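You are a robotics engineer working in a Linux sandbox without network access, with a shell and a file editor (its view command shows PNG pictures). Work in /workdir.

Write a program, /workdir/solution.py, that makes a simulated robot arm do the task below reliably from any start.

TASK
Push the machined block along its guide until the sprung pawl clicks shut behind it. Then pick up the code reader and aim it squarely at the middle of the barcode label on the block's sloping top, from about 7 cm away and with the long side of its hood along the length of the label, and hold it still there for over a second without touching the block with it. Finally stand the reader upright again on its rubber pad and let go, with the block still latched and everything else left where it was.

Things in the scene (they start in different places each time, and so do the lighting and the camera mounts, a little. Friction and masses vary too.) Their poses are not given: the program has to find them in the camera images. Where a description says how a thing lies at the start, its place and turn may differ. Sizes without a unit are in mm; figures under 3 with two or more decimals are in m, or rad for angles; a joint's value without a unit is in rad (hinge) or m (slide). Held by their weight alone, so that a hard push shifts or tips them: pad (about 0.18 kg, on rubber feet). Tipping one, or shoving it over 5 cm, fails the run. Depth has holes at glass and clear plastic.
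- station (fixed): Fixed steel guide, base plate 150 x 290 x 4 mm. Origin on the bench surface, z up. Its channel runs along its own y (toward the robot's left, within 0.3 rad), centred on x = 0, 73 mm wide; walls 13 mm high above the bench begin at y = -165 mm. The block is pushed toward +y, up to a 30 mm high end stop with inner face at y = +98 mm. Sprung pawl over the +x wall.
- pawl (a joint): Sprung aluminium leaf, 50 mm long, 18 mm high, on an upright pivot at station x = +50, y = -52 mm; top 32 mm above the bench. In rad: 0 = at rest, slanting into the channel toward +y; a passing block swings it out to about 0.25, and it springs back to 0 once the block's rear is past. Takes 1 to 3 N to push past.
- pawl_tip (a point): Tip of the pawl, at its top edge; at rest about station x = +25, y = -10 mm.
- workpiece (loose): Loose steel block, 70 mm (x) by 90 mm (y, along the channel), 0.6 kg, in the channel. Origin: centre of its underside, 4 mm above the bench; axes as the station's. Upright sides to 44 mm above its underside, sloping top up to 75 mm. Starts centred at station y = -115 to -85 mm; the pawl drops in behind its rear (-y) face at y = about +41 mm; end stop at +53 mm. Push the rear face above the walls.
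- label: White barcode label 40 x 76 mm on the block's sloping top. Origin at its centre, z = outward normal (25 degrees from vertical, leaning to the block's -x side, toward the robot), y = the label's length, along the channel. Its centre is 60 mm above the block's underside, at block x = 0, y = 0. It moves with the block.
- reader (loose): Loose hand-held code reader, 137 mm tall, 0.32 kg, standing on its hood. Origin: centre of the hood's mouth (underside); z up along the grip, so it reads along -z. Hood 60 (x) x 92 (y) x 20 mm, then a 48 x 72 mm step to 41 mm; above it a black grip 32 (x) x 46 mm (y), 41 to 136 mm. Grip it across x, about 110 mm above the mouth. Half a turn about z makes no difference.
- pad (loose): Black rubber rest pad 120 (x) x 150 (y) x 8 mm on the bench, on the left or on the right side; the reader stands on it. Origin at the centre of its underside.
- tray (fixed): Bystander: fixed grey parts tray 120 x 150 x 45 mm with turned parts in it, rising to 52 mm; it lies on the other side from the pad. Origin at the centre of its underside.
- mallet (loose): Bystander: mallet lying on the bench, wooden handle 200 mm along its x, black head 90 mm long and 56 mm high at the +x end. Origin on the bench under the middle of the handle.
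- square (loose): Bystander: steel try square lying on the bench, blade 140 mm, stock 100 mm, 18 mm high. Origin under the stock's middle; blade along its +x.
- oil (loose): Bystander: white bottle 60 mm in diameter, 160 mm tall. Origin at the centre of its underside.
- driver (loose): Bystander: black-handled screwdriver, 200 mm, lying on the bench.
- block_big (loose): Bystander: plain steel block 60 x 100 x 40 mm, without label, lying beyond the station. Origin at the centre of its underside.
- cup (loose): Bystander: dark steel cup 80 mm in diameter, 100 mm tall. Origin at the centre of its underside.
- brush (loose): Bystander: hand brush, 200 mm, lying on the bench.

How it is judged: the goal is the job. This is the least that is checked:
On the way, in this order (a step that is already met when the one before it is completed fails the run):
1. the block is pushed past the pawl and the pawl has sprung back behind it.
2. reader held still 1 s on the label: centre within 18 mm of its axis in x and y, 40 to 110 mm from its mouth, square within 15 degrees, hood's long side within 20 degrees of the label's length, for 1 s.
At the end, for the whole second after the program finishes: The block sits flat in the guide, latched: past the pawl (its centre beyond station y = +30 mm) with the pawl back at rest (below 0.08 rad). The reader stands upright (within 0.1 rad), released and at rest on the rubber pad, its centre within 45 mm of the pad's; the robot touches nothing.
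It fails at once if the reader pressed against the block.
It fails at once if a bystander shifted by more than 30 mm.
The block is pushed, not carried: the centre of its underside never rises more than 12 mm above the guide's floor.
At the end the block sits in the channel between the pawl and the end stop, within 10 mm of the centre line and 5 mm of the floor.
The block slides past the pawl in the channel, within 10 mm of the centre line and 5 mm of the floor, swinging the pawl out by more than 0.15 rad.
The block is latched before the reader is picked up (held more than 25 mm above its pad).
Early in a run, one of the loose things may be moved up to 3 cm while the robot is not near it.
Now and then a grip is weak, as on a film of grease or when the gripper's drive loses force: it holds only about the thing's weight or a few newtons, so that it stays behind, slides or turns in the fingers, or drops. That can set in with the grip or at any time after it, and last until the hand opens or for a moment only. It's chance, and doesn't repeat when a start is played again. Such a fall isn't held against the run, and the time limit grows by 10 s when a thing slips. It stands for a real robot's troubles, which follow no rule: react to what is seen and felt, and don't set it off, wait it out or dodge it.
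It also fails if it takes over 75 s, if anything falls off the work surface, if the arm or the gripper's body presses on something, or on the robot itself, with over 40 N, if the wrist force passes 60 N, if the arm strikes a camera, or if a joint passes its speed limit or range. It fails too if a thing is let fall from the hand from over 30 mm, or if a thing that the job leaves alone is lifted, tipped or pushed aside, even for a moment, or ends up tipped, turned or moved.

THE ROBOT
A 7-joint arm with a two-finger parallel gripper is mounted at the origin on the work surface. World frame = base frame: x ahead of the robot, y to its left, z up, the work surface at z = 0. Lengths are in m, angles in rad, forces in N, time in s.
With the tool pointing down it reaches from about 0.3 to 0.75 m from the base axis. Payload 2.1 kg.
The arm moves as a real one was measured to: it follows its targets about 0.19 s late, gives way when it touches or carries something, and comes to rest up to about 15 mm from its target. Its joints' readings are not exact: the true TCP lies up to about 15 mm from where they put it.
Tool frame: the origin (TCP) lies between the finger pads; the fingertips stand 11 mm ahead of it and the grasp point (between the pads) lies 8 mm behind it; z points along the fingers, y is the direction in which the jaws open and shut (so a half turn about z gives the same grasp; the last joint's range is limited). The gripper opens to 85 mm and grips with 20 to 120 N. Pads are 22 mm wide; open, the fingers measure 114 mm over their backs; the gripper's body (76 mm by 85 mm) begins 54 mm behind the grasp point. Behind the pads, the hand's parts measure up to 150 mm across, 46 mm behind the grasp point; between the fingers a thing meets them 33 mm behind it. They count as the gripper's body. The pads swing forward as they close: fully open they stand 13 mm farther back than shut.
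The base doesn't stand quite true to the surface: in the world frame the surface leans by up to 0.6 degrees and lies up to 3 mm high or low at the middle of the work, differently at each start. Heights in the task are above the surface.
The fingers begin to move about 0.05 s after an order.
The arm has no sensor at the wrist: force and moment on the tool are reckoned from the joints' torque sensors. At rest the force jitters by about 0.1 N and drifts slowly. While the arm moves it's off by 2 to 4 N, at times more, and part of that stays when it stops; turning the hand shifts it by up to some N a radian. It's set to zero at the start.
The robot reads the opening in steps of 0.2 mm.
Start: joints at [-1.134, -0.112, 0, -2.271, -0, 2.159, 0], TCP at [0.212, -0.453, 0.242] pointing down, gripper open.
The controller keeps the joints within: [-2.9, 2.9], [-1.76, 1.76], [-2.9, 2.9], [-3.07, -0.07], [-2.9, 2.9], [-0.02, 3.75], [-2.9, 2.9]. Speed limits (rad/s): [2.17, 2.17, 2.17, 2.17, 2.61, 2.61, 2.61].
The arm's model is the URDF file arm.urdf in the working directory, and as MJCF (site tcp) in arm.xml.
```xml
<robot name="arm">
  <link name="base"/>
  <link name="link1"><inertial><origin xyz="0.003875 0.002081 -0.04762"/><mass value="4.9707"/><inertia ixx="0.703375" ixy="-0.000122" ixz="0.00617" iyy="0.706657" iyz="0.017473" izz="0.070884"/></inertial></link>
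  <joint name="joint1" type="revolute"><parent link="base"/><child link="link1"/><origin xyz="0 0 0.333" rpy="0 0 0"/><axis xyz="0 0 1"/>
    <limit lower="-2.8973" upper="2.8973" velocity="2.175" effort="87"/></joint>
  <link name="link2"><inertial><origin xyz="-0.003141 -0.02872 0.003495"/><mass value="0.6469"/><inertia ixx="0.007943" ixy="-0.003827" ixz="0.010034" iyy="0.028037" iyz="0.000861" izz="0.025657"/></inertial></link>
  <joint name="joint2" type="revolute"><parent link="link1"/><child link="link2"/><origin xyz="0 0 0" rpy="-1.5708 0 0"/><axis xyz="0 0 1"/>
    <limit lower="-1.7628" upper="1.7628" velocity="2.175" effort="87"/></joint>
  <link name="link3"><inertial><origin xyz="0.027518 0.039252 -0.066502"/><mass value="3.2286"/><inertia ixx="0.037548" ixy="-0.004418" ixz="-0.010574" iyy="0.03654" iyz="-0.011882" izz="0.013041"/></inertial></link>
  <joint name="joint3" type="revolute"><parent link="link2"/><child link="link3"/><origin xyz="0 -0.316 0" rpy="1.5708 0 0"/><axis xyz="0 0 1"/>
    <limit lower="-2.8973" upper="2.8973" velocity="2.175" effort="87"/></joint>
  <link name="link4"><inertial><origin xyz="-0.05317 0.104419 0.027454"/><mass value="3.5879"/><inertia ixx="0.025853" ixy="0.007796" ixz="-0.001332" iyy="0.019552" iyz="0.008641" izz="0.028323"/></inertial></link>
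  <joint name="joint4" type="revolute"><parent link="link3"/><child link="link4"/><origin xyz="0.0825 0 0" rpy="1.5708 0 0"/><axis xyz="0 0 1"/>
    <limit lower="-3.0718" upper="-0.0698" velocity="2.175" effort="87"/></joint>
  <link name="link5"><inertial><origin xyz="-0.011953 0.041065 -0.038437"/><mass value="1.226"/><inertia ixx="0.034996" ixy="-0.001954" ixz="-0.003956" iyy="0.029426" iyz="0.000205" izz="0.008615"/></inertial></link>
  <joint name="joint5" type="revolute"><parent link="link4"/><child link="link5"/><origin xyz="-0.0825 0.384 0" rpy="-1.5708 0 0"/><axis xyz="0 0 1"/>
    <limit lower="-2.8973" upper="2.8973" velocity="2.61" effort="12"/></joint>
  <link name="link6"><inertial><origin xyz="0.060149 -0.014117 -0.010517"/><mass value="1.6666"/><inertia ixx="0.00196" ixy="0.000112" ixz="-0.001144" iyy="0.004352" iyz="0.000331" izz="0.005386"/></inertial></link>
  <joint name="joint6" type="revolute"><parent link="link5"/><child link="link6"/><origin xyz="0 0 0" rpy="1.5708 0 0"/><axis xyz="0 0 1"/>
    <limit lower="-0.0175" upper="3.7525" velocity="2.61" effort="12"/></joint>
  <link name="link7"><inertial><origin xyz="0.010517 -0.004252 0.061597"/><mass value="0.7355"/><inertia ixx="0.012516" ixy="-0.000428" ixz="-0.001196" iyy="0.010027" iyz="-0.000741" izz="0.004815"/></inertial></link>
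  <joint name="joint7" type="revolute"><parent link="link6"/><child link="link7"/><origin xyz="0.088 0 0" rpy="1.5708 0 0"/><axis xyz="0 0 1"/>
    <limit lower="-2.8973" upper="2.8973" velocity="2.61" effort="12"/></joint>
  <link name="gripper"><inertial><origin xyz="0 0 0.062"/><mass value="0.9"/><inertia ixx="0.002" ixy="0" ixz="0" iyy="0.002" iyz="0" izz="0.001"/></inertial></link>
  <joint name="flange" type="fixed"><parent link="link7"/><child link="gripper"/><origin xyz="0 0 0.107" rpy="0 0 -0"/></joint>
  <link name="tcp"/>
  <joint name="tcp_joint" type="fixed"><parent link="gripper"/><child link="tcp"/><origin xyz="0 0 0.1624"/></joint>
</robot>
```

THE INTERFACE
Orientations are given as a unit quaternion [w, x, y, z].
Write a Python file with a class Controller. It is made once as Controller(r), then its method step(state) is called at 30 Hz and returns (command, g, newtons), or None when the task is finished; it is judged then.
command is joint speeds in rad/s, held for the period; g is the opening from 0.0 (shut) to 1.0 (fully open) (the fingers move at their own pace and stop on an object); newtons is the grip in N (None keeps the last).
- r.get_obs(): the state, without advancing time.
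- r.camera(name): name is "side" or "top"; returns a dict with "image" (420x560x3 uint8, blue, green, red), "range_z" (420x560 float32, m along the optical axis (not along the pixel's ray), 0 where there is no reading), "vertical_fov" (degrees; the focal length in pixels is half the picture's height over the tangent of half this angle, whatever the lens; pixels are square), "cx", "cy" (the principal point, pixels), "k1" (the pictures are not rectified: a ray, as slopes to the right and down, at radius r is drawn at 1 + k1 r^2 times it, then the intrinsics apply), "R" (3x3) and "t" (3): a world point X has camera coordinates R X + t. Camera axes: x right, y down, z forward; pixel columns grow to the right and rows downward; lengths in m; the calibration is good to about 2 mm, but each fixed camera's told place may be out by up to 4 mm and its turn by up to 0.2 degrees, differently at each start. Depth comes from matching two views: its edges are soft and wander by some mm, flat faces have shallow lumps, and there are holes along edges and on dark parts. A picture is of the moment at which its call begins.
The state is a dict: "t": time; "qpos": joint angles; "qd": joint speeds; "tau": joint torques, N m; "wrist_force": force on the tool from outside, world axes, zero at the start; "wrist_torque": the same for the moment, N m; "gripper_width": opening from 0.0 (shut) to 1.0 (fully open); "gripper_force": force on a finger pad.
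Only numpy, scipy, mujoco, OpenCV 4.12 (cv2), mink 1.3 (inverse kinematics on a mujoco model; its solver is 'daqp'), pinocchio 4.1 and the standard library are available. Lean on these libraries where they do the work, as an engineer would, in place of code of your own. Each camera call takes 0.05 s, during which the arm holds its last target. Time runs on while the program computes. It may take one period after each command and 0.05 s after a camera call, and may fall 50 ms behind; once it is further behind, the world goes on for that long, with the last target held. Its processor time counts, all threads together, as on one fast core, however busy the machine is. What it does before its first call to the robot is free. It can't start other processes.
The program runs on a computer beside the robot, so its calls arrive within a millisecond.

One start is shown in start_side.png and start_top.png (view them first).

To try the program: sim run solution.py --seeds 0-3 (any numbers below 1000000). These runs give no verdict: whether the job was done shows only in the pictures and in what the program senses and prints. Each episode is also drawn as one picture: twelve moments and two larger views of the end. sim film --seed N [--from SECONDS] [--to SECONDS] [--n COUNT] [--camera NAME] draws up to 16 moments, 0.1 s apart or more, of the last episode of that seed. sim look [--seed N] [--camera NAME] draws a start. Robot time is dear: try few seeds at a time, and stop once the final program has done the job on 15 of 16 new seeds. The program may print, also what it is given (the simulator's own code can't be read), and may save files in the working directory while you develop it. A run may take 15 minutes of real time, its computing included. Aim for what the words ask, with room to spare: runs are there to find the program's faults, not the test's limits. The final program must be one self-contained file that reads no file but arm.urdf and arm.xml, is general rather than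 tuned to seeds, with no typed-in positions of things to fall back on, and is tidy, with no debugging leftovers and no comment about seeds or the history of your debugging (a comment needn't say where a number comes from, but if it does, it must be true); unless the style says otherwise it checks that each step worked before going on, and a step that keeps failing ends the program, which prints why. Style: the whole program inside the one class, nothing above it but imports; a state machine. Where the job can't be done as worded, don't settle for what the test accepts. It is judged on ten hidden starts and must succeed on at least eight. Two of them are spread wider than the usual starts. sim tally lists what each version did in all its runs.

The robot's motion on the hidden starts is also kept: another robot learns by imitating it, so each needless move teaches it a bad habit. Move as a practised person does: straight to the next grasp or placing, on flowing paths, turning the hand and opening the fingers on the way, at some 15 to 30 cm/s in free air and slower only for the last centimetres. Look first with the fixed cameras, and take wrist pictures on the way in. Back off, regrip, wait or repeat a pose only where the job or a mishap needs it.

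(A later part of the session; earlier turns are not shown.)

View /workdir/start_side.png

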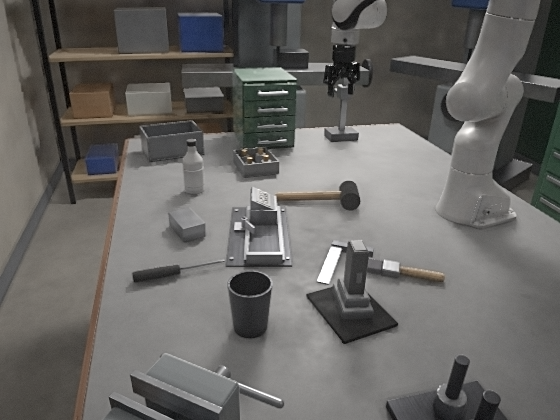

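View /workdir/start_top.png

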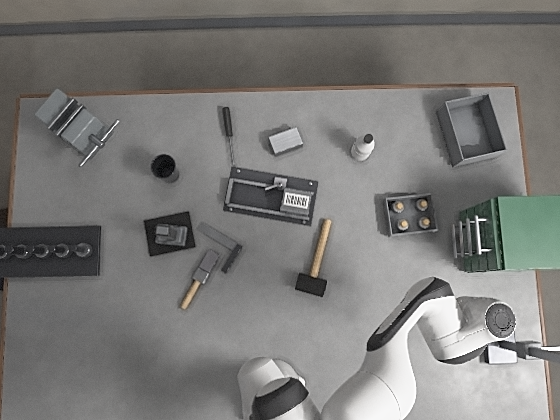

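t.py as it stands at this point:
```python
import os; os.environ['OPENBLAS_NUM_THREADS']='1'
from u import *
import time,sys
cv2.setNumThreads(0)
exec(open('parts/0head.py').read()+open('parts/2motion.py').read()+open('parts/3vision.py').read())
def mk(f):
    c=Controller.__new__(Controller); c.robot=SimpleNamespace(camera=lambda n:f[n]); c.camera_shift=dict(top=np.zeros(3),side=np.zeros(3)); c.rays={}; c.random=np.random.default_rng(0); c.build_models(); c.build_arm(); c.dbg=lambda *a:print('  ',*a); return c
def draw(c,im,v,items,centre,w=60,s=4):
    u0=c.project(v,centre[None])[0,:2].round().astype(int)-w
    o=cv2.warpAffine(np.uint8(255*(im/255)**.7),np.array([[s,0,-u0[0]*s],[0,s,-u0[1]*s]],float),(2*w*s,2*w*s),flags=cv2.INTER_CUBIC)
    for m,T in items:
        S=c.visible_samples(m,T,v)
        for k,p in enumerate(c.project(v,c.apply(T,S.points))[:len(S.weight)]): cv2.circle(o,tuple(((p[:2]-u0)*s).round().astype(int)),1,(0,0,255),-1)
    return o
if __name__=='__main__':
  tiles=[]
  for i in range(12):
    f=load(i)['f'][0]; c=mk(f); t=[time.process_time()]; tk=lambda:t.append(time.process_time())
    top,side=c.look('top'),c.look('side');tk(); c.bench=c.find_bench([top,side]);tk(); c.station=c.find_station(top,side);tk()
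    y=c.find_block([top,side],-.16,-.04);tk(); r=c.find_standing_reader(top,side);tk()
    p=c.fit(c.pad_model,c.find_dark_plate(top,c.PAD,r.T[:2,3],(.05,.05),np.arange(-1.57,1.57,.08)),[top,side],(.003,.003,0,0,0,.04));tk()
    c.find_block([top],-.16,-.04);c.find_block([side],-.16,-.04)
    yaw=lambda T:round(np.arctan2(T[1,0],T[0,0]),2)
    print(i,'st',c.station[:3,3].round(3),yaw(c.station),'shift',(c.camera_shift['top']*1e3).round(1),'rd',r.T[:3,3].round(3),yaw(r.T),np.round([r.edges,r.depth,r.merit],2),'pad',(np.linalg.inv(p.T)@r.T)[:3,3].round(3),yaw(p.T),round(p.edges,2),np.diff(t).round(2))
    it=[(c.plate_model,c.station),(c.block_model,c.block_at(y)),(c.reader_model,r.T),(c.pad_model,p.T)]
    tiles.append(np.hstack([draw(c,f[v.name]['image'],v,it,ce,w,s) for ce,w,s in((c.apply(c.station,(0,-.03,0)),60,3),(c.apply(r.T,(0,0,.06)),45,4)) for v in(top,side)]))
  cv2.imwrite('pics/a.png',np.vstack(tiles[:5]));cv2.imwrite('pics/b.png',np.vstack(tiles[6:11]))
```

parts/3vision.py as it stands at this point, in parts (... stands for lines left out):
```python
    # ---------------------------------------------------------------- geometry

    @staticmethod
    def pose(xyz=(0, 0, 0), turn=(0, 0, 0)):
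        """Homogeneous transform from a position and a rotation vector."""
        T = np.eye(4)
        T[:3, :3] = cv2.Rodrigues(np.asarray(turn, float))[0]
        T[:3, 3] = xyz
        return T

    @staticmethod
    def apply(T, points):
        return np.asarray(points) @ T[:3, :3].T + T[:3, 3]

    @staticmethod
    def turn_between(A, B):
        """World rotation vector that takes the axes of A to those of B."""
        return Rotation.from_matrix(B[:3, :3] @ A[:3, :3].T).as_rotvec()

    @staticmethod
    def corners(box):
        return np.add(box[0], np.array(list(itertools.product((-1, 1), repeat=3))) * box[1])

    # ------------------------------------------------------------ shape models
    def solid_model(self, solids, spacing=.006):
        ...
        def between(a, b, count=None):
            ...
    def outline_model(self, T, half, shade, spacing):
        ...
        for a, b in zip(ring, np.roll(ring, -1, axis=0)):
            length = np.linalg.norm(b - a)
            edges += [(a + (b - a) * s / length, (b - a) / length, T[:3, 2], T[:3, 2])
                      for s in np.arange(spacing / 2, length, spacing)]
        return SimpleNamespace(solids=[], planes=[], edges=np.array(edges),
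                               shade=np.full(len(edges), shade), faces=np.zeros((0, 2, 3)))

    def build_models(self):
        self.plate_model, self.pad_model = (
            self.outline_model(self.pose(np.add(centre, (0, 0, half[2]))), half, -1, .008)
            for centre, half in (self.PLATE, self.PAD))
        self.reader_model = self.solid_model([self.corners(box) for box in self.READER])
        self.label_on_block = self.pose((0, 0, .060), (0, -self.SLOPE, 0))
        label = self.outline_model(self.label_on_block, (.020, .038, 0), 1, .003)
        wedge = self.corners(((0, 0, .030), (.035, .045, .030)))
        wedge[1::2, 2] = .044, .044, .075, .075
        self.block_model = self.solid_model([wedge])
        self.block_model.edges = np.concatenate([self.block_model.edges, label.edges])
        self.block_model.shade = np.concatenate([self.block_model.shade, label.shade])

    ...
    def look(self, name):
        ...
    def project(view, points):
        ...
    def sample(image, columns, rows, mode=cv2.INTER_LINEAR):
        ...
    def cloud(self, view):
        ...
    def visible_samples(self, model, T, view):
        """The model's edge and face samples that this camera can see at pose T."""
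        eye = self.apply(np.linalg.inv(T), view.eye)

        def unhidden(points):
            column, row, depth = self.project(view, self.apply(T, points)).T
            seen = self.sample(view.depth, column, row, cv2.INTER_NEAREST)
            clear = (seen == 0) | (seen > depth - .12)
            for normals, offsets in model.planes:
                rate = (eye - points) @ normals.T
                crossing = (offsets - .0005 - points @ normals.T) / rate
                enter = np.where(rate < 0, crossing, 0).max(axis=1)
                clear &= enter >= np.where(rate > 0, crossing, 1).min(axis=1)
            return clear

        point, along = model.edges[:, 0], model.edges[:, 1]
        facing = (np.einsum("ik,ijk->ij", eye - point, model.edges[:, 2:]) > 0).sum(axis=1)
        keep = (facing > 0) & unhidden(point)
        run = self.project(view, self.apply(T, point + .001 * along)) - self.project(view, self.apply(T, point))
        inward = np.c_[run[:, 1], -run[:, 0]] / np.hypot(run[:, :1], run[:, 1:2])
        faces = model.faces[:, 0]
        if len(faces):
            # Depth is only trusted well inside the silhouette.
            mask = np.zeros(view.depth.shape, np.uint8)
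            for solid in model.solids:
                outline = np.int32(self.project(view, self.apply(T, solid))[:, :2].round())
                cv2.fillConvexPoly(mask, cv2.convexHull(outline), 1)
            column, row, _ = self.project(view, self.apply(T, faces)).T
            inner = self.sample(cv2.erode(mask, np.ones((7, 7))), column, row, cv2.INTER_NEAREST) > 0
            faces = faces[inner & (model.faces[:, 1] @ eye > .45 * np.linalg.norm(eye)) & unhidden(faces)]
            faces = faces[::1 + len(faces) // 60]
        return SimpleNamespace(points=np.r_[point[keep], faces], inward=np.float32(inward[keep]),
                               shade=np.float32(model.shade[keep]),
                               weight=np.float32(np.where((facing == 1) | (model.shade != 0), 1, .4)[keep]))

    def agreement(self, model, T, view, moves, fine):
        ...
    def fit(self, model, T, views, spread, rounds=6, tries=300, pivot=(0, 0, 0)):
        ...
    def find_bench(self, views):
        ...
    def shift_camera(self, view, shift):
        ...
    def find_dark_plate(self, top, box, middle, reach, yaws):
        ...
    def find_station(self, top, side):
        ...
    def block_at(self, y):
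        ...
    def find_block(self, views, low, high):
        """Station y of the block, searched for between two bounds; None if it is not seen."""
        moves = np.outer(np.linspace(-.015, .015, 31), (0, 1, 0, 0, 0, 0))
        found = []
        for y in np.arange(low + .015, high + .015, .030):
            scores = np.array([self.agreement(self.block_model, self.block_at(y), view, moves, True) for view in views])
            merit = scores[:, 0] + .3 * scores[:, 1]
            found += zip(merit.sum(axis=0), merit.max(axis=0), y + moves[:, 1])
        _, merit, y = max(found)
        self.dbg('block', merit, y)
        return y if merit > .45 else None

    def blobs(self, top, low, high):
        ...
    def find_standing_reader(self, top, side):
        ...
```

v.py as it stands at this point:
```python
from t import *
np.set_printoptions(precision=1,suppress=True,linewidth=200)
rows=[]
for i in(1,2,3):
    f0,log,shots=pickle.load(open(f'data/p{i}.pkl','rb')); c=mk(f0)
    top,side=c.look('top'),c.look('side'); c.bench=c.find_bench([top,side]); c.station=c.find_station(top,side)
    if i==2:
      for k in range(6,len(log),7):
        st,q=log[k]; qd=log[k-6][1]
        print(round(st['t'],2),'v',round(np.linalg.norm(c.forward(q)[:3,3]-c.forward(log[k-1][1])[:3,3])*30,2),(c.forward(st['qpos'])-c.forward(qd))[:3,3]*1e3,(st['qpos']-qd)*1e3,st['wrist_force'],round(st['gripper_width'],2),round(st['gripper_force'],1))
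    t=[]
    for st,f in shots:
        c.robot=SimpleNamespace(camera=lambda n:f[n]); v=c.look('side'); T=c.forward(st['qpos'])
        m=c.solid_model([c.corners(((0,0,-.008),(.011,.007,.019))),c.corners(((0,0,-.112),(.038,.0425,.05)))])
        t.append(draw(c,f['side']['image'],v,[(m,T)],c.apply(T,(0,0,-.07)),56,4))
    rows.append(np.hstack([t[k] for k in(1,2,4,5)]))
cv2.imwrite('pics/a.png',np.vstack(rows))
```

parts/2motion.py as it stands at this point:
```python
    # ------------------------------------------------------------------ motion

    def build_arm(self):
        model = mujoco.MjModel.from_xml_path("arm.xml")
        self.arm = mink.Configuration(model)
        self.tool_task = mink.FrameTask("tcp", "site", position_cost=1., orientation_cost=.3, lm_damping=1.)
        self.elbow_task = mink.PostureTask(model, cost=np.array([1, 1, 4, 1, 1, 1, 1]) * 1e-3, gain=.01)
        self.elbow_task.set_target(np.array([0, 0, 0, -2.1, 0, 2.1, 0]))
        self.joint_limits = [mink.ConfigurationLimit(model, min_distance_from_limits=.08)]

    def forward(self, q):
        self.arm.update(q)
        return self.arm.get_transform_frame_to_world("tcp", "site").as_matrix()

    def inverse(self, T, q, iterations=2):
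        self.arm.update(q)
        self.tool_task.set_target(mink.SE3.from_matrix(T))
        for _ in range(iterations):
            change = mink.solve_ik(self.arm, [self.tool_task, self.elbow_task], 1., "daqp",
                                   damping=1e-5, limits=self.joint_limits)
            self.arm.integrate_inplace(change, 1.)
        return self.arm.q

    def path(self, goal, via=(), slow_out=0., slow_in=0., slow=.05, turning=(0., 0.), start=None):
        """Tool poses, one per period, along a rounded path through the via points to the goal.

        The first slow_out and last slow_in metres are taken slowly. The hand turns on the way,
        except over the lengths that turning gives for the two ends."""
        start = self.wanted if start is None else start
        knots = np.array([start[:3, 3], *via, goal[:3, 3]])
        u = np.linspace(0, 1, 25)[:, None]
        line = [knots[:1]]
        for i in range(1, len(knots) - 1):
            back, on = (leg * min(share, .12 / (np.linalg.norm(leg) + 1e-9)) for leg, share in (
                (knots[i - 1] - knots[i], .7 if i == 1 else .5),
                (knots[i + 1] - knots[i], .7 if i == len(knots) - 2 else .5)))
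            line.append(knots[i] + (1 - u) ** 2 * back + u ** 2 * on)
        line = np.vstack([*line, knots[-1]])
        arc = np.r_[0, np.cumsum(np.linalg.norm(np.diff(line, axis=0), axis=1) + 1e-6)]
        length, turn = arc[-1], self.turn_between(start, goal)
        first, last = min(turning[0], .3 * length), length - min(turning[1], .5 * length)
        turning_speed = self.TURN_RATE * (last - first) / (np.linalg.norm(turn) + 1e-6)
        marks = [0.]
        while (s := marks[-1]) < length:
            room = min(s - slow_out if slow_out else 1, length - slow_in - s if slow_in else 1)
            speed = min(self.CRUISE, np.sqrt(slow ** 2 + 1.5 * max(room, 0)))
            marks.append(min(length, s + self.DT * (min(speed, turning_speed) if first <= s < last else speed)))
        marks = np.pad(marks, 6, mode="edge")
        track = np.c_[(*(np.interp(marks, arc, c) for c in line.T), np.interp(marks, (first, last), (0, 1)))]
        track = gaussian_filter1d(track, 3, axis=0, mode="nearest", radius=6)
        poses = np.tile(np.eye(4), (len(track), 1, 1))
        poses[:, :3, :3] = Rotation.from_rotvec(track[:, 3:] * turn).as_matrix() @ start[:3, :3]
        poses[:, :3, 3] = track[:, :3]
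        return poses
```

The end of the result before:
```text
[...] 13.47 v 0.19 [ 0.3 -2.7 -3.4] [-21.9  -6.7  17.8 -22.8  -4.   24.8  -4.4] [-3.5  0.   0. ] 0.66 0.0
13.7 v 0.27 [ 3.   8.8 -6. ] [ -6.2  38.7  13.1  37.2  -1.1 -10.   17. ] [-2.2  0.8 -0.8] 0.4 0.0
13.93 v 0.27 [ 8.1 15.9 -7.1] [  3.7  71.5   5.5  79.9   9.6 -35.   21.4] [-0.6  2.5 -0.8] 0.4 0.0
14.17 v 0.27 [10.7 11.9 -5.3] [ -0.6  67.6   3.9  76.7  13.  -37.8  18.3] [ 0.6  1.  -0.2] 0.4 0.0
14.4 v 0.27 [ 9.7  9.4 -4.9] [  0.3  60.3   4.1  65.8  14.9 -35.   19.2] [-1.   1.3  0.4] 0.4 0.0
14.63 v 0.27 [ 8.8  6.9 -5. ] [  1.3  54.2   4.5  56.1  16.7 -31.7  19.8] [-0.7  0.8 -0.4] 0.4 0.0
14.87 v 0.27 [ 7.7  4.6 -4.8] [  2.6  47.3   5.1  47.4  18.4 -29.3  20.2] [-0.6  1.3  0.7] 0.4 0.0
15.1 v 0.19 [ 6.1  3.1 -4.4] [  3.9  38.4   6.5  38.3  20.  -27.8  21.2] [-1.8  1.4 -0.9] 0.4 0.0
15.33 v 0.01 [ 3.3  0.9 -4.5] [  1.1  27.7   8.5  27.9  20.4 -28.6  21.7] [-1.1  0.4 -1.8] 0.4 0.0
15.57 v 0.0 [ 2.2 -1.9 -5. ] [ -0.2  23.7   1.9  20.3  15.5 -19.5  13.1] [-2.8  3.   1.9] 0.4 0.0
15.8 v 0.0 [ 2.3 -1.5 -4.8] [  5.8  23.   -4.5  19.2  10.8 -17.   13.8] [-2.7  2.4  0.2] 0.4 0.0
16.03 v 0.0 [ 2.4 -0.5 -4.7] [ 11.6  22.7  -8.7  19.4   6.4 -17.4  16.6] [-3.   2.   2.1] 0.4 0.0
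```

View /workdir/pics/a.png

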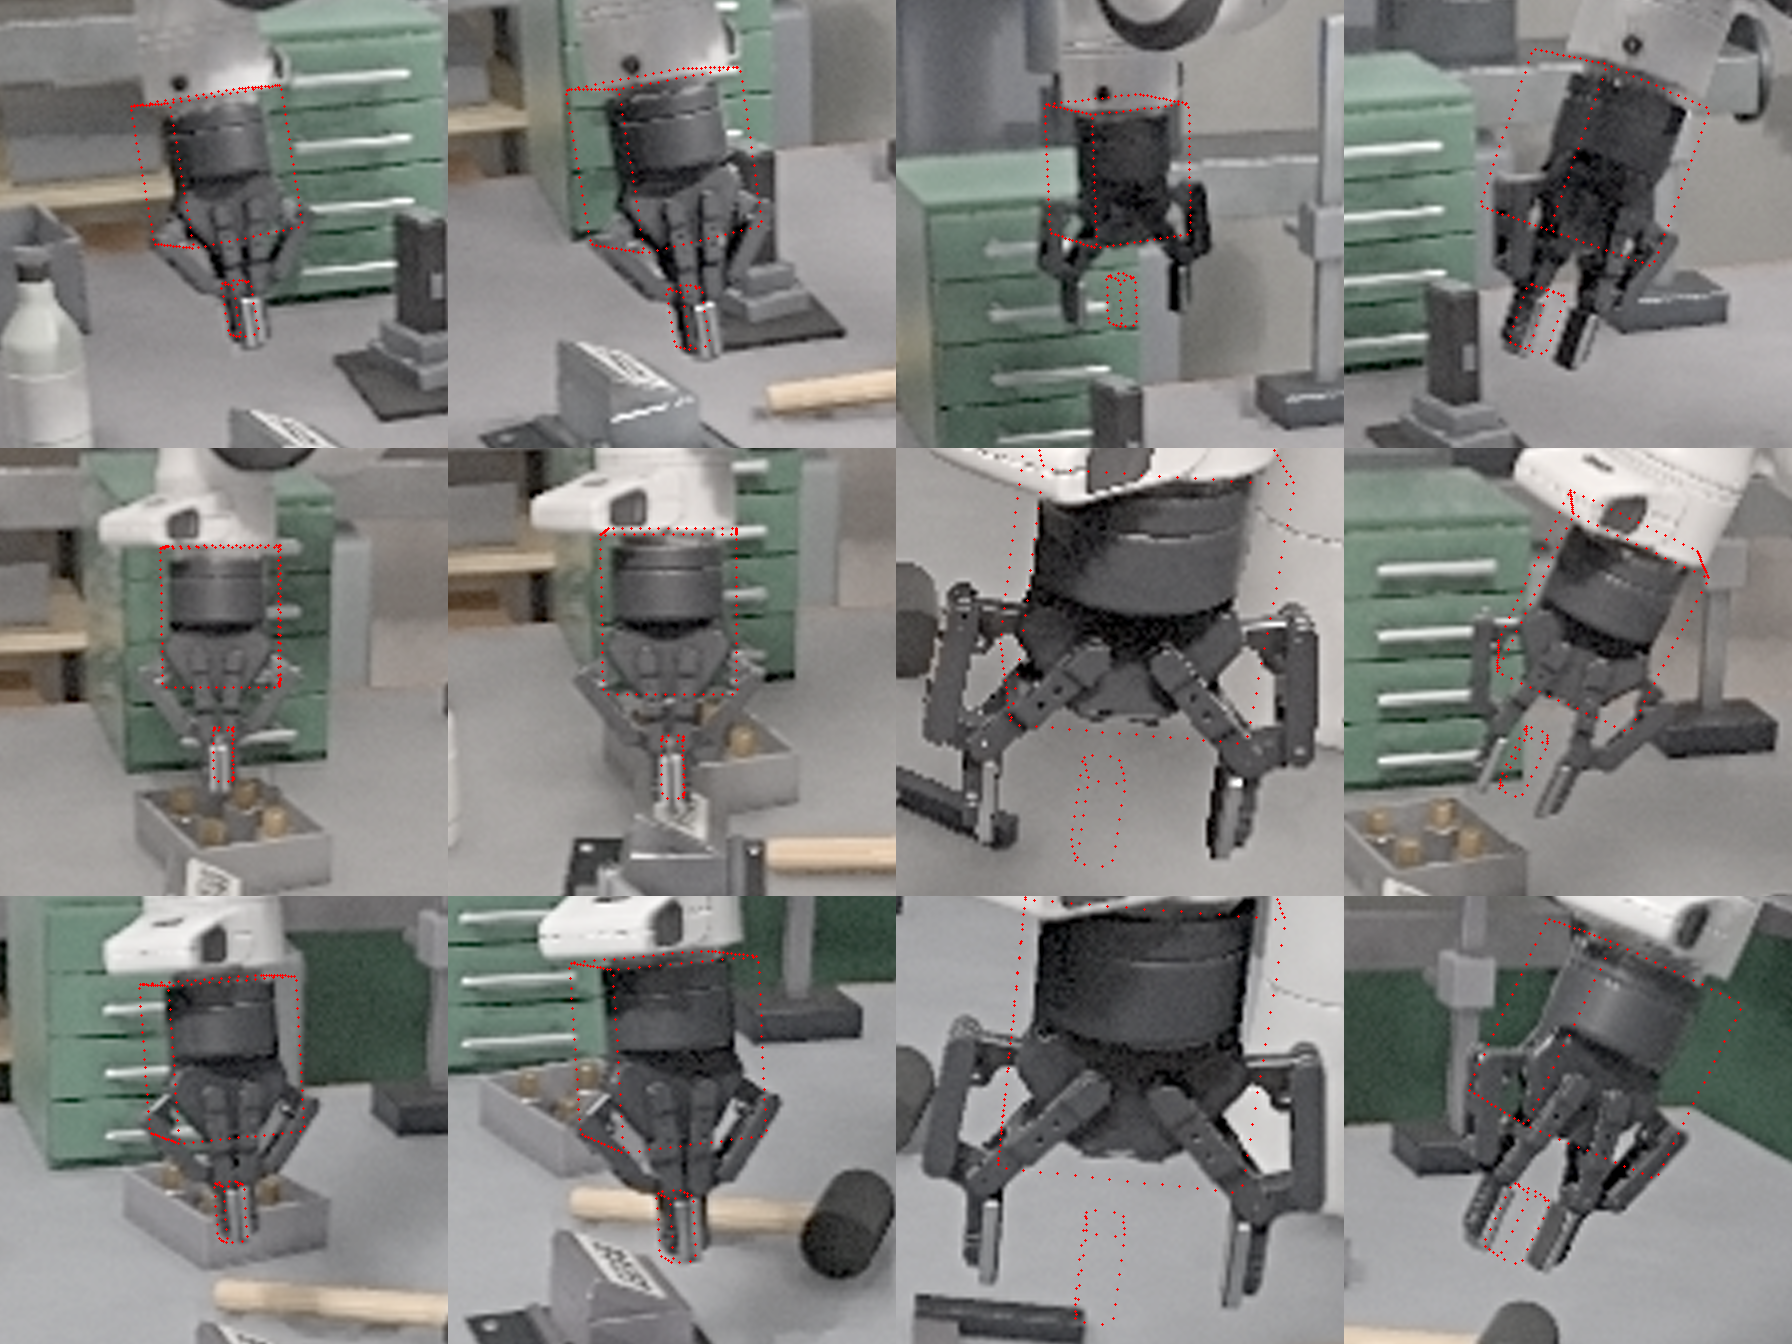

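```bash
cd /workdir; python - <<'E'
s=open('parts/3vision.py').read()
s=s.replace('''    def build_models(self):''','''    def hand_model(self, opening):
        """The fingers, their links and the round body in the tool frame, for an opening in m."""
        across = opening / 2 - .0055
        ahead = np.sqrt(.0575 ** 2 - across ** 2)
        inner = np.array([.0132, -.0907])
        knuckle = inner + (across, ahead)
        swing = np.arctan2(ahead, across) - .99
        outer = np.array([.0306, -.0967]) + .0317 * np.array([np.cos(swing), np.sin(swing)])
        bars = ((inner, knuckle, .019, .005), (outer, knuckle + (.018, -.0065), .012, .006),
                (knuckle - (.001, 0), knuckle + (-.001, .0445), .011, .0065))
        solids = []
        for half_turn, (a, b, wide, thick) in itertools.product((0, np.pi), bars):
            T = self.pose(turn=(0, 0, half_turn)) @ self.pose((0, *(a + b) / 2), (-np.arctan2(*(b - a)), 0, 0))
            solids.append(self.apply(T, self.corners(((0, 0, 0), (wide, thick, np.linalg.norm(b - a) / 2)))))
        model = self.solid_model(solids, .008)
        angles = np.arange(48) * np.pi / 24
        out = np.c_[np.cos(angles), np.sin(angles), 0 * angles]
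        body = [(.0375 * out[i] + (0, 0, z), i) for i in range(0, 48, 2) for z in np.linspace(-.152, -.115, 16)]
        model.edges = np.r_[model.edges, [(p, (0, 0, 1), out[i - 1], out[i + 1]) for p, i in body]]
        model.shade = np.zeros(len(model.edges))
        model.faces = np.array([(p, out[i]) for p, i in body])
        model.solids = solids + [model.faces[:, 0]]
        return model

    def build_models(self):''')
s=s.replace('''        keep = (facing > 0) & unhidden(point)
''','''        crease = 1 - (model.edges[:, 2] * model.edges[:, 3]).sum(axis=1)
        weight = np.where((facing == 1) | (model.shade != 0), 1, .4 * crease)
        keep = np.flatnonzero((facing > 0) & (weight > .1) & unhidden(point))
''').replace("np.where((facing == 1) | (model.shade != 0), 1, .4)[keep]","weight[keep]")
open('parts/3vision.py','w').write(s)
E
cat > v.py <<'E'
from t import *
np.set_printoptions(precision=1,suppress=True,linewidth=200)
rows=[]
for i in(1,2,3):
    f0,log,shots=pickle.load(open(f'data/p{i}.pkl','rb')); c=mk(f0)
    top,side=c.look('top'),c.look('side'); c.bench=c.find_bench([top,side]); c.station=c.find_station(top,side)
    t=[]
    for st,f in shots+[(log[0][0],f0)]:
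        c.robot=SimpleNamespace(camera=lambda n:f[n]); v=c.look('side'); T=c.forward(st['qpos'])
        m=c.hand_model(st['gripper_width']*.085); t0=time.process_time()
        F=[c.fit(m,T,[v],(.007,.007,.007,0,0,0),rounds=4) for _ in range(3)]
        print(i,*[(F_.T-T)[:3,3]*1e3 for F_ in F],round(F[0].edges,2),round(F[0].depth,2),round((time.process_time()-t0)/3,3))
        t.append(draw(c,f['side']['image'],v,[(m,F[0].T)],c.apply(T,(0,0,-.07)),56,4))
    rows.append(np.hstack([t[k] for k in(1,2,4,5)]))
cv2.imwrite('pics/a.png',np.vstack(rows))
E
python v.py; python t.py | grep block | paste - - -
```

View /workdir/pics/a.png

```text
1 [-1.1  3.9  3.4] [-1.1  3.9  4.1] [-2.2  3.4  4.5] 0.56 0.79 0.023
1 [-1.2  0.2  2.6] [-0.9  0.5  3.7] [-3.2  0.1  2. ] 0.51 0.77 0.024
1 [-4.6 -0.1 -1.8] [-4.3 -1.   1.3] [-4.5 -0.8  1.5] 0.54 0.91 0.024
1 [-6.1  2.2 -9.5] [-6.1  2.4 -9.4] [-6.2  1.8 -9.5] 0.6 0.9 0.024
1 [-3.4  4.5 -6.7] [-3.4  5.2 -5. ] [-3.3  5.1 -5.2] 0.63 0.92 0.023
1 [-6.8  2.9 -5.7] [-7.   2.7 -5.3] [-7.6  3.  -5.3] 0.61 0.89 0.023
1 [-0.9  4.3 -5. ] [-1.4  4.5 -4.2] [-1.2  4.2 -5. ] 0.67 0.93 0.023
2 [3.4 0.  7.9] [ 3.2 -0.1  8.4] [ 3.7 -0.4  8.1] 0.51 0.89 0.022
2 [7.1 0.9 7.3] [  7.2   4.1 -14.9] [ 5.4  3.2 -8.8] 0.38 0.92 0.024
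2 [2.7 1.5 4.8] [2.9 2.  5.1] [2.8 1.3 5. ] 0.42 0.96 0.025
2 [ 2.1  2.2 -9.1] [ 2.   2.1 -9. ] [ 1.9  2.2 -8.9] 0.47 0.96 0.024
2 [ -0.8   0.5 -11.6] [ -0.6   0.7 -10.7] [-1.   0.7 -9. ] 0.55 0.94 0.025
2 [ 2.5  1.1 -9.2] [ 2.4  0.8 -9.1] [ 2.6  1.2 -8.8] 0.54 0.86 0.026
2 [ 8.1  2.5 -7.6] [ 8.7  3.9 -6.9] [ 7.9  3.9 -7.7] 0.6 0.85 0.023
3 [-1.3 -1.  -0.9] [-1.4 -0.7 -3.4] [-1.8 -2.6  0.3] 0.48 0.95 0.024
3 [-3.1 -6.3  1.9] [-2.8 -5.7  1.6] [-2.8 -5.8  1.6] 0.52 0.89 0.025
3 [-3.9 -4.2 -5.8] [-3.8 -3.8 -5.6] [-3.8 -4.1 -5.5] 0.54 0.96 0.024
3 [-3.3 -4.3 -1.6] [-4.2 -3.1 -1.8] [-3.4 -4.5 -2. ] 0.51 0.96 0.026
3 [-5.7 -4.  -7.9] [-5.5 -3.9 -7.5] [-5.4 -3.6 -7.1] 0.58 0.94 0.025
3 [-5.5 -6.3  1.1] [-5.6 -6.7  1. ] [-5.7 -6.8  0.9] 0.51 0.94 0.025
3 [-1.3 -3.1 -1.4] [-1.4 -3.4 -1.4] [-1.2 -3.1 -1.4] 0.56 0.9 0.023
   block 0.9612975 -0.11000000000000001	   block 0.9720413 -0.10800000000000001	   block 0.78731525 -0.11200000000000002
   block 0.90306056 -0.10400000000000001	   block 0.90306056 -0.10400000000000001	   block 0.6888596 -0.10600000000000001
   block 0.95200014 -0.09600000000000002	   block 0.95291924 -0.09500000000000001	   block 0.7682975 -0.09700000000000002
   block 0.98171043 -0.09800000000000002	   block 0.9856092 -0.09700000000000002	   block 0.72096443 -0.10800000000000001
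   block 0.75930524 -0.10200000000000002	   block 0.75930524 -0.10200000000000002	   block 0.7676399 -0.10800000000000001
   block 0.89280325 -0.10000000000000002	   block 0.89280325 -0.10000000000000002	   block 0.79185224 -0.10100000000000002
   block 0.7100606 -0.09800000000000002	   block 0.65457743 -0.09500000000000001	   block 0.72586167 -0.10100000000000002
   block 0.8834729 -0.08900000000000002	   block 0.8834729 -0.08900000000000002	   block 0.79011035 -0.09400000000000001
   block 0.71517885 -0.10000000000000002	   block 0.7204429 -0.09900000000000002	   block 0.61343586 -0.10200000000000002
   block 0.8025825 -0.10300000000000002	   block 0.8055761 -0.10200000000000002	   block 0.80150807 -0.11100000000000002
   block 0.7623761 -0.11300000000000002	   block 0.6995437 -0.11300000000000002	   block 0.7623761 -0.11300000000000002
   block 0.68502 -0.09500000000000001	   block 0.68502 -0.09500000000000001	   block 0.6558255 -0.09700000000000002
```

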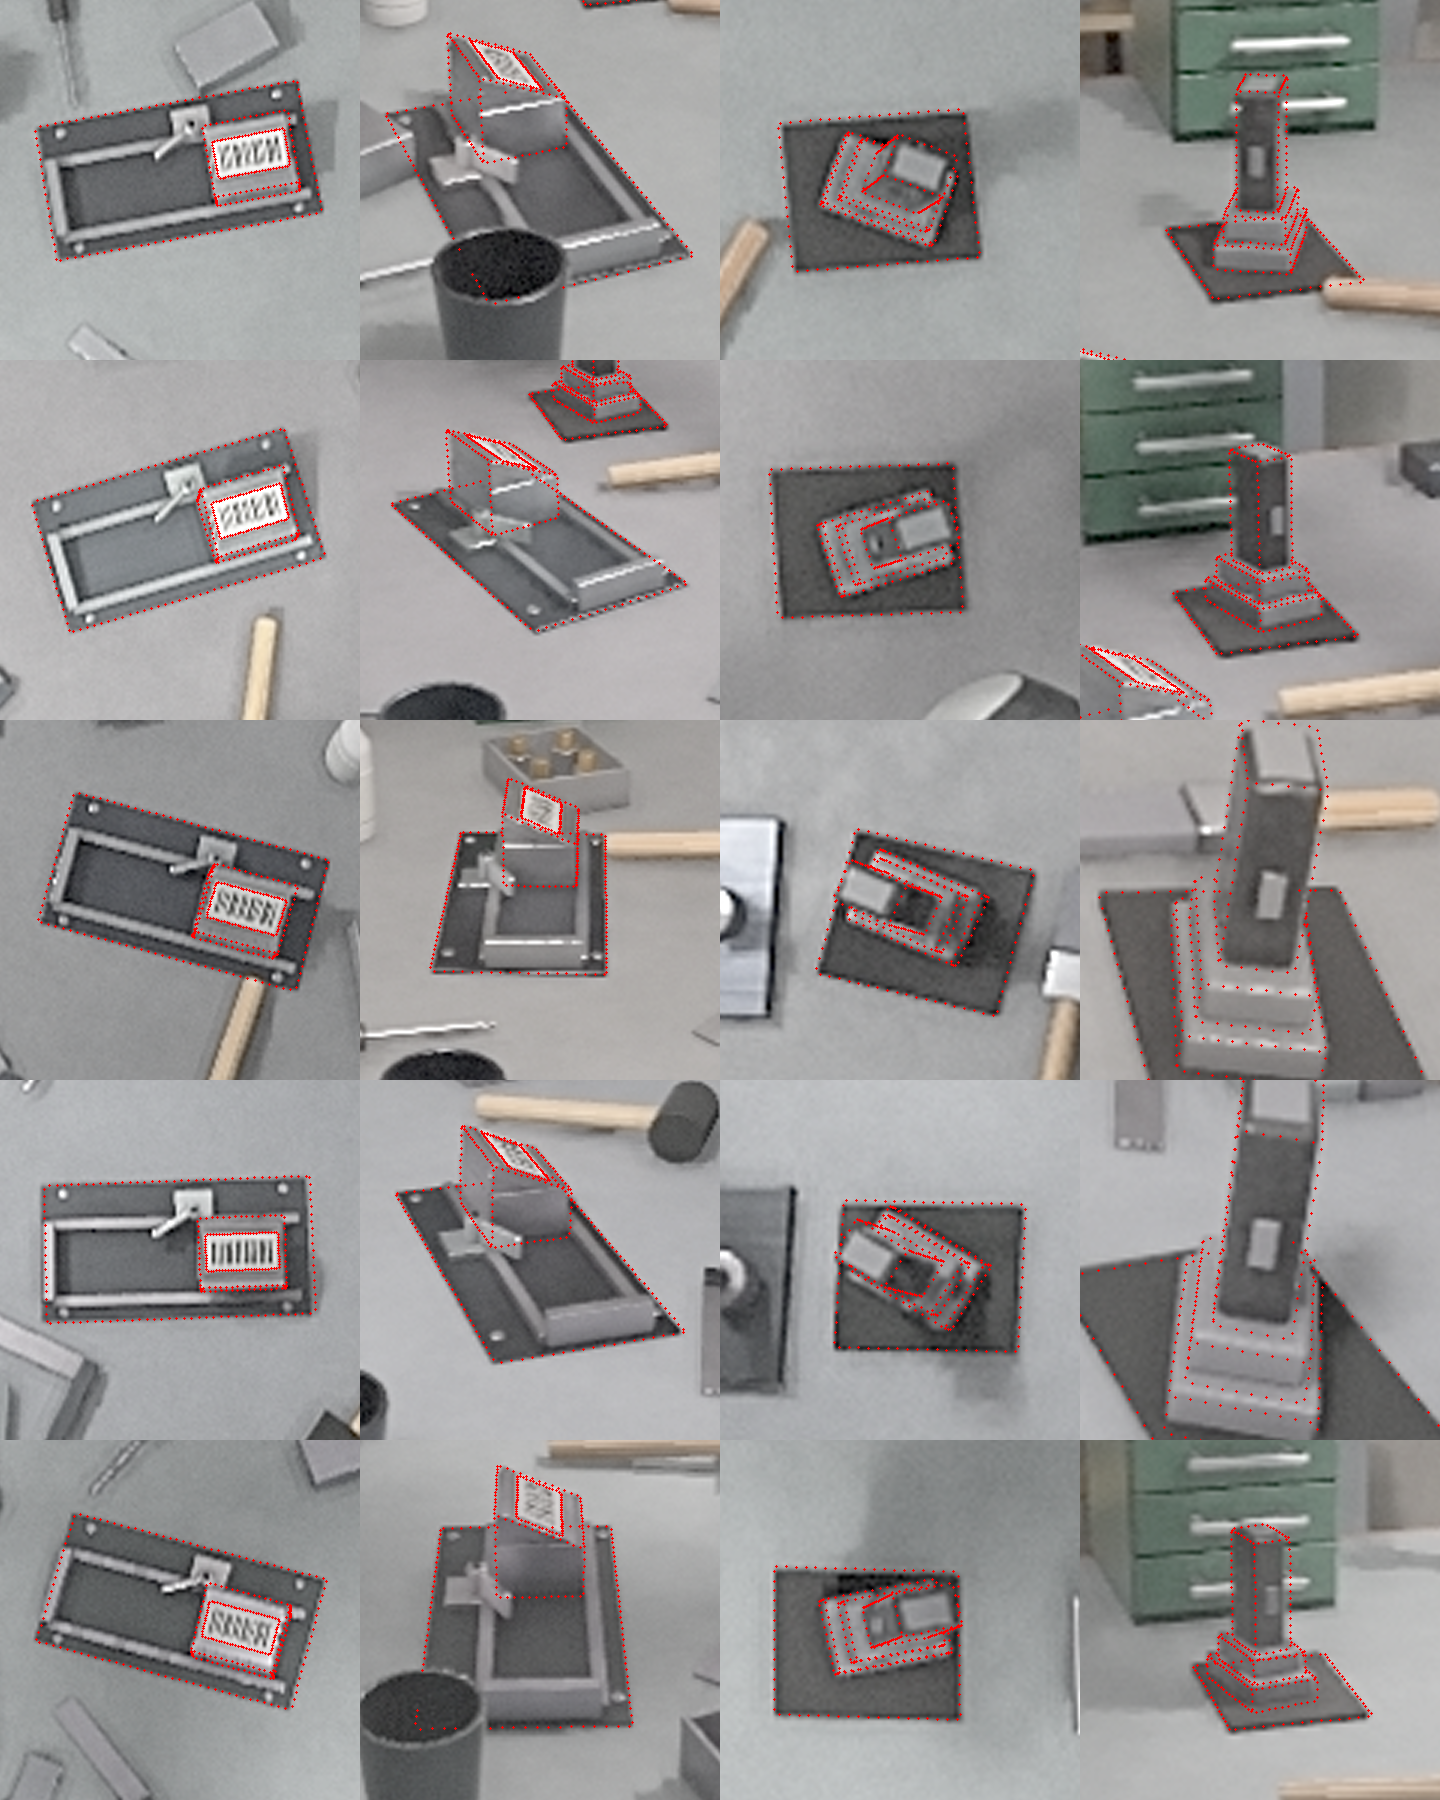

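```bash
cd /workdir; sed -i 's/,56,4))/,50,6))/; s/in(1,2,4,5)/in(0,3,5)/' v.py; python v.py >/dev/null
```

View /workdir/pics/a.png

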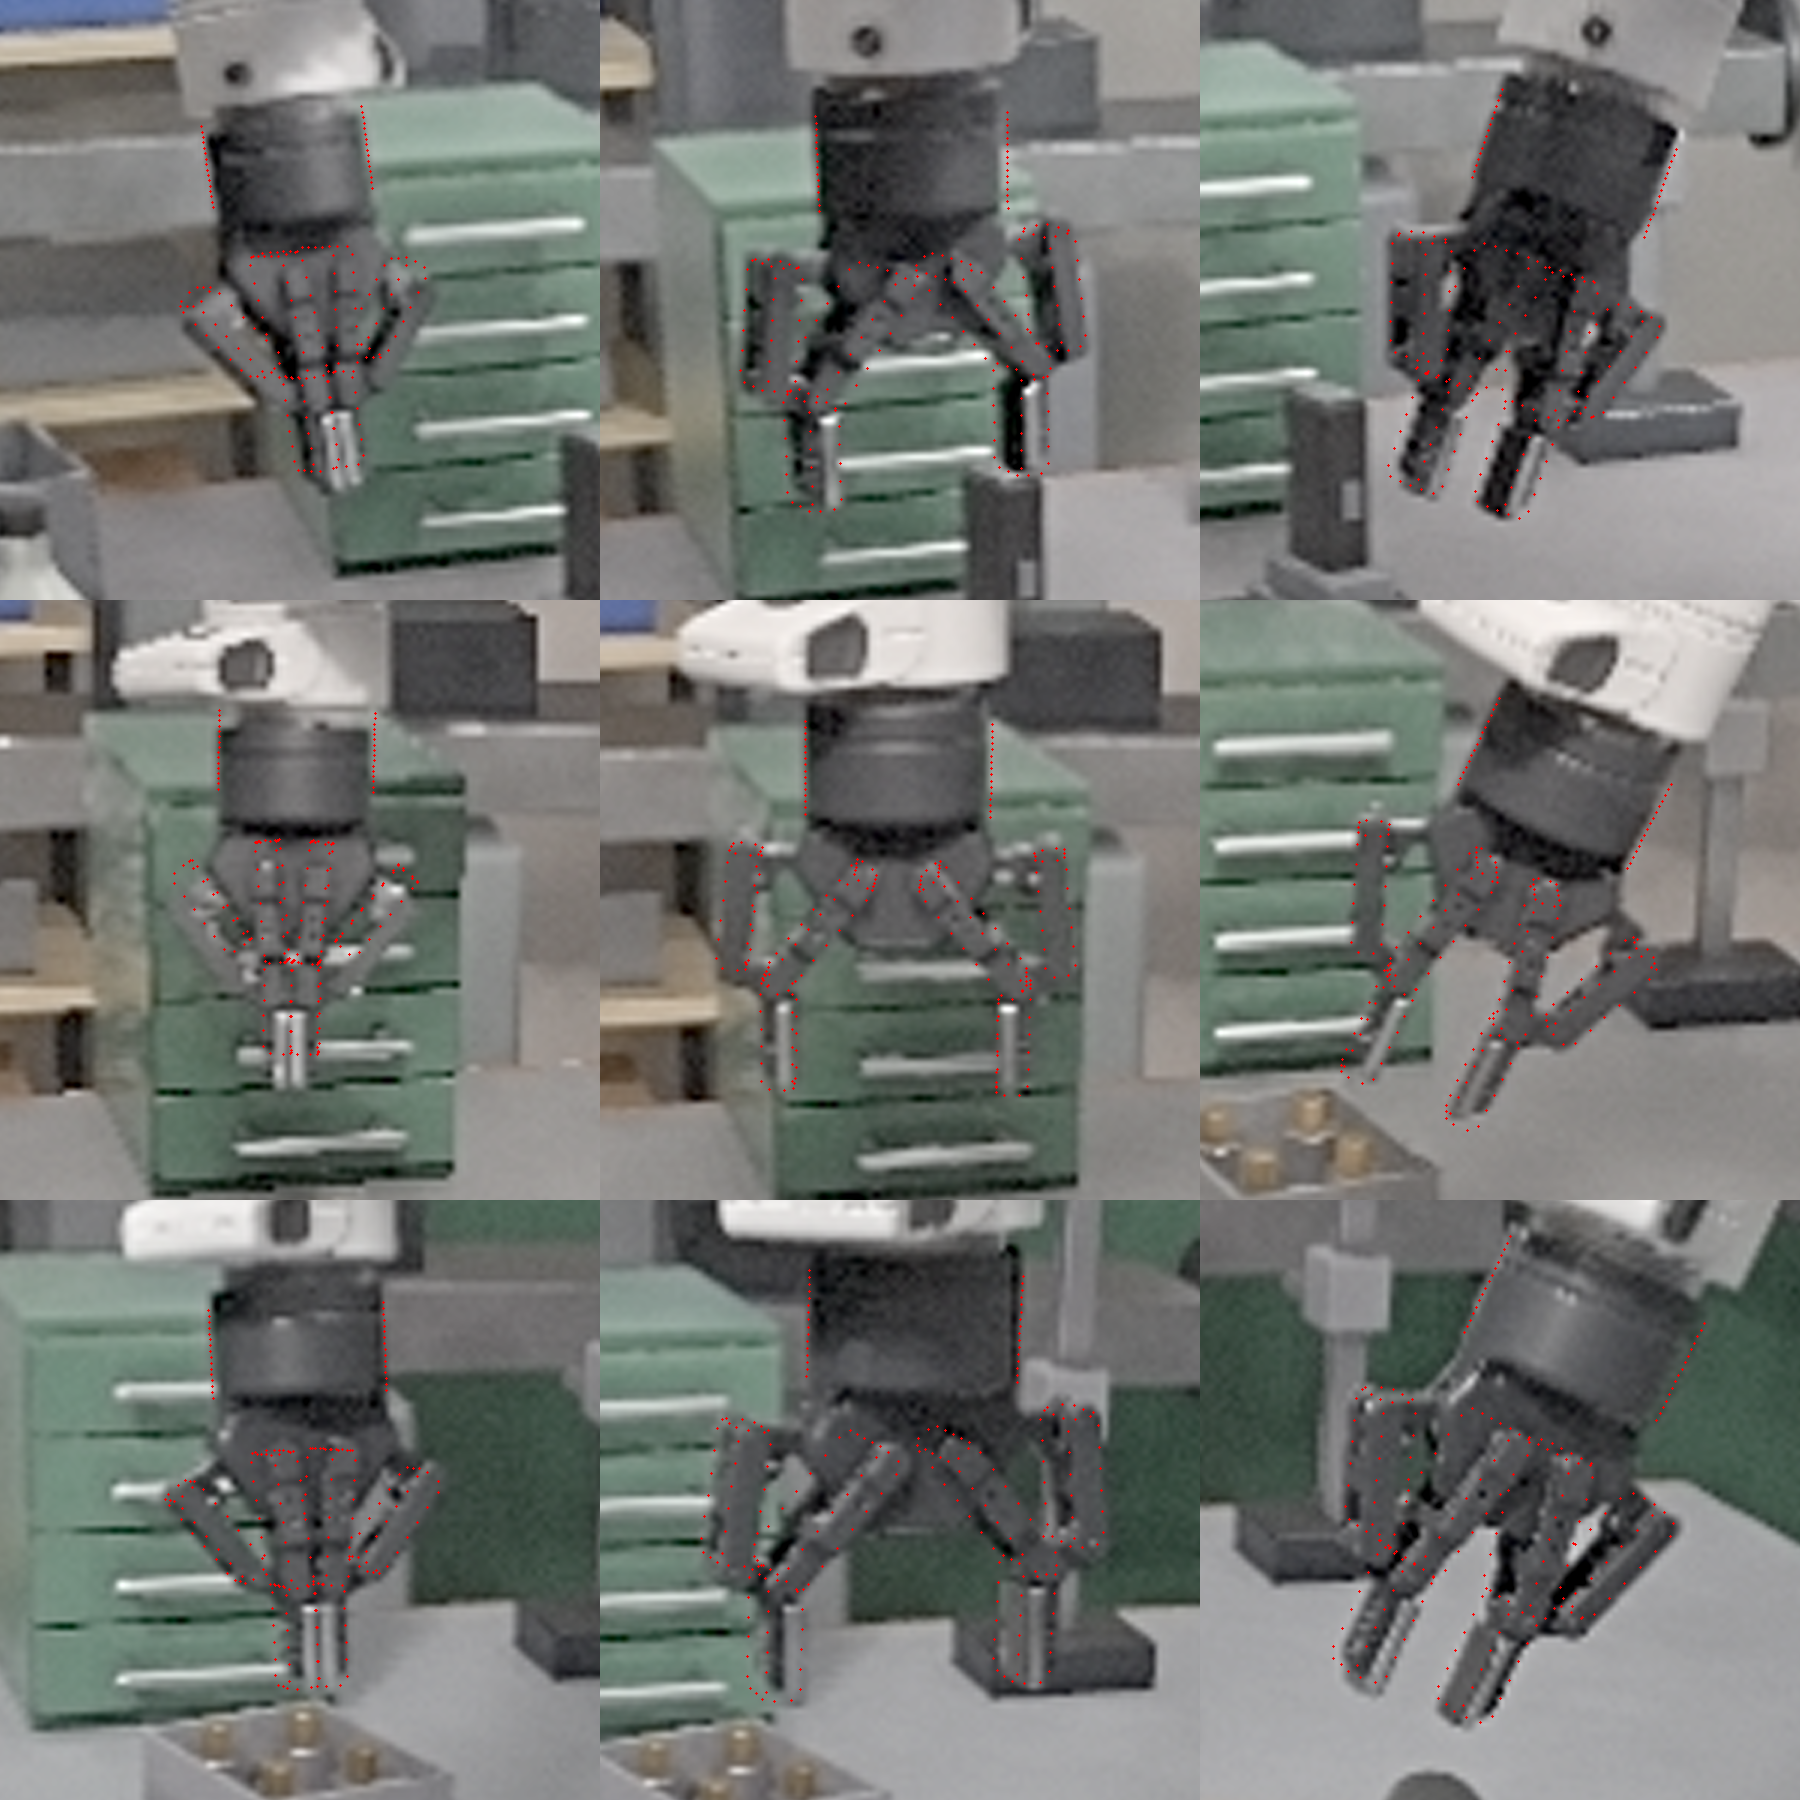

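```bash
cd /workdir; python - <<'E'
s=open('parts/3vision.py').read()
s=s.replace('''        model.solids = solids + [model.faces[:, 0]]
        return model
''','''        model.solids = solids + [model.faces[:, 0]]
        for x, y in itertools.product((-1, 1), repeat=2):
            pad_side = self.pose((x * .011, y * (opening / 2 + .0035), knuckle[1] + .0258), (0, x * np.pi / 2, 0))
            self.add_outline(model, self.outline_model(pad_side, (.0187, .0035, 0), 1, .004))
        return model

    @staticmethod
    def add_outline(model, outline):
        model.edges = np.r_[model.edges, outline.edges]
        model.shade = np.r_[model.shade, outline.shade]
''')
s=s.replace('''        self.block_model.edges = np.concatenate([self.block_model.edges, label.edges])
        self.block_model.shade = np.concatenate([self.block_model.shade, label.shade])
''','''        self.add_outline(self.block_model, label)
''').replace("        self.dbg('block', merit, y)\n","")
open('parts/3vision.py','w').write(s)
s=open('parts/2motion.py').read()
s=s.replace("cost=np.array([1, 1, 4, 1, 1, 1, 1]) * 1e-3, gain=.01)","cost=np.array([0, 0, .005, 0, 0, 0, 0]), gain=.5)").replace("np.array([0, 0, 0, -2.1, 0, 2.1, 0])","np.zeros(7)")
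s=s.replace("length, turn = arc[-1], self.turn_between(start, goal)","length, turn = arc[-1], self.attitude(goal) - self.attitude(start)")
s=s.replace('''        poses[:, :3, :3] = Rotation.from_rotvec(track[:, 3:] * turn).as_matrix() @ start[:3, :3]
''','''        attitudes = self.attitude(start) + track[:, 3:] * turn
        lean, heading = (Rotation.from_rotvec(attitudes * part) for part in ((1, 1, 0), (0, 0, 1)))
        poses[:, :3, :3] = (lean * heading).as_matrix() * (1, -1, -1)
''')
s=s.replace('''    def path(''','''    @staticmethod
    def attitude(T):
        """The tool's lean about x and y, and its heading, counted the way the wrist can turn."""
        lean = Rotation.align_vectors(T[:3, 2], (0, 0, -1))[0]
        x, y, _ = lean.inv().apply(T[:3, 0].copy())
        bearing = np.arctan2(T[1, 3], T[0, 3])
        return np.r_[lean.as_rotvec()[:2], bearing + (np.arctan2(y, x) - bearing + np.pi) % (2 * np.pi) - np.pi]

    def path(''')
open('parts/2motion.py','w').write(s)
E
python v.py
cat > w.py <<'E'
from t import *
for i in (3,10):
  P,ok=cloud(load(i)['f'][0]['top']); m=ok&(P[...,0]>.3)&(P[...,0]<.7)&(P[...,1]<-.53)&(P[...,2]>.16)&(P[...,2]<.45); print(np.percentile(P[m],[.5,50,99.5],axis=0).round(3))
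  m=ok&(P[...,0]>.3)&(P[...,0]<.6)&(P[...,1]>.53)&(P[...,2]>.05); print(np.percentile(P[m],[.5,50,99.5],axis=0).round(3))
E
python w.py
```

```text
1 [-1.1  4.2  3.2] [-1.2  3.9  5.2] [-1.1  3.9  4. ] 0.51 0.8 0.022
1 [-1.2  1.4  2.9] [-3.   1.5 -0.3] [-1.5  0.4  3.4] 0.47 0.81 0.021
1 [-4.8 -0.1 -1.5] [-5.3 -0.2 -0.9] [-5.  -0.3  0.2] 0.49 0.91 0.02
1 [-6.1  2.  -9.5] [-5.9  3.1 -8.6] [-6.   2.7 -8.8] 0.58 0.92 0.021
1 [-3.1  5.1 -6.6] [-3.2  5.1 -5.4] [-3.4  5.3 -5.6] 0.59 0.92 0.021
1 [-6.9  2.5 -6. ] [-7.7  2.4 -5.9] [-6.5  2.8 -5.6] 0.56 0.89 0.021
1 [-1.5  4.5 -3.9] [-1.6  4.2 -4.2] [-1.5  4.2 -5. ] 0.61 0.92 0.021
2 [ 4.  -0.4  6.5] [4.1 0.1 7. ] [ 4.1 -0.5  6.1] 0.47 0.87 0.022
2 [ 5.7  5.  -6.7] [ 5.5  3.7 -7.4] [ 5.5  3.6 -7.6] 0.39 0.96 0.022
2 [ 3.5  4.4 -5.9] [2.9 1.9 5. ] [3.  2.1 5.3] 0.44 0.97 0.022
2 [ 1.9  2.1 -8.8] [ 2.   2.2 -8.8] [ 2.   2.3 -8.7] 0.5 0.95 0.022
2 [-1.4 -0.1 -7.4] [-0.9  0.8 -7.5] [-1.5  0.1 -7.8] 0.54 0.92 0.022
2 [ 2.5  0.8 -9.2] [ 2.4  0.9 -8.8] [ 2.4  0.9 -8.9] 0.51 0.9 0.022
2 [ 8.3  2.8 -7.6] [ 8.2  2.9 -7.6] [ 8.5  3.3 -7.4] 0.54 0.86 0.021
3 [-1.3 -1.   0. ] [-1.4 -0.8  0.1] [-2.1 -2.  -0.4] 0.47 0.94 0.021
3 [-3.  -5.4  1.5] [-3.  -5.9  1.6] [-2.8 -5.7  1.4] 0.48 0.88 0.022
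3 [-3.7 -4.4 -1.8] [-3.7 -4.6 -1.5] [-3.7 -4.5 -1.4] 0.5 0.94 0.022
3 [-4.7 -3.1 -1.9] [-4.3 -3.3 -1.9] [-4.5 -3.2 -2. ] 0.52 0.85 0.022
3 [-4.1 -3.8 -4.9] [-5.6 -4.1 -6.2] [-5.3 -3.8 -5.9] 0.53 0.95 0.022
3 [-5.6 -6.   1.3] [-6.4 -6.7  1.7] [-4.4 -6.1 -1.4] 0.49 0.96 0.022
3 [-1.5 -3.3 -1.4] [-1.3 -3.1 -1.3] [-1.5 -3.2 -1.4] 0.48 0.9 0.022
[[ 0.324 -0.795  0.165]
 [ 0.417 -0.68   0.255]
 [ 0.518 -0.581  0.266]]
[[0.403 0.576 0.05 ]
 [0.419 0.718 0.073]
 [0.439 0.852 0.121]]
[[ 0.323 -0.835  0.164]
 [ 0.419 -0.699  0.254]
 [ 0.516 -0.582  0.263]]
[[0.405 0.573 0.05 ]
 [0.423 0.7   0.075]
 [0.443 0.823 0.127]]
```

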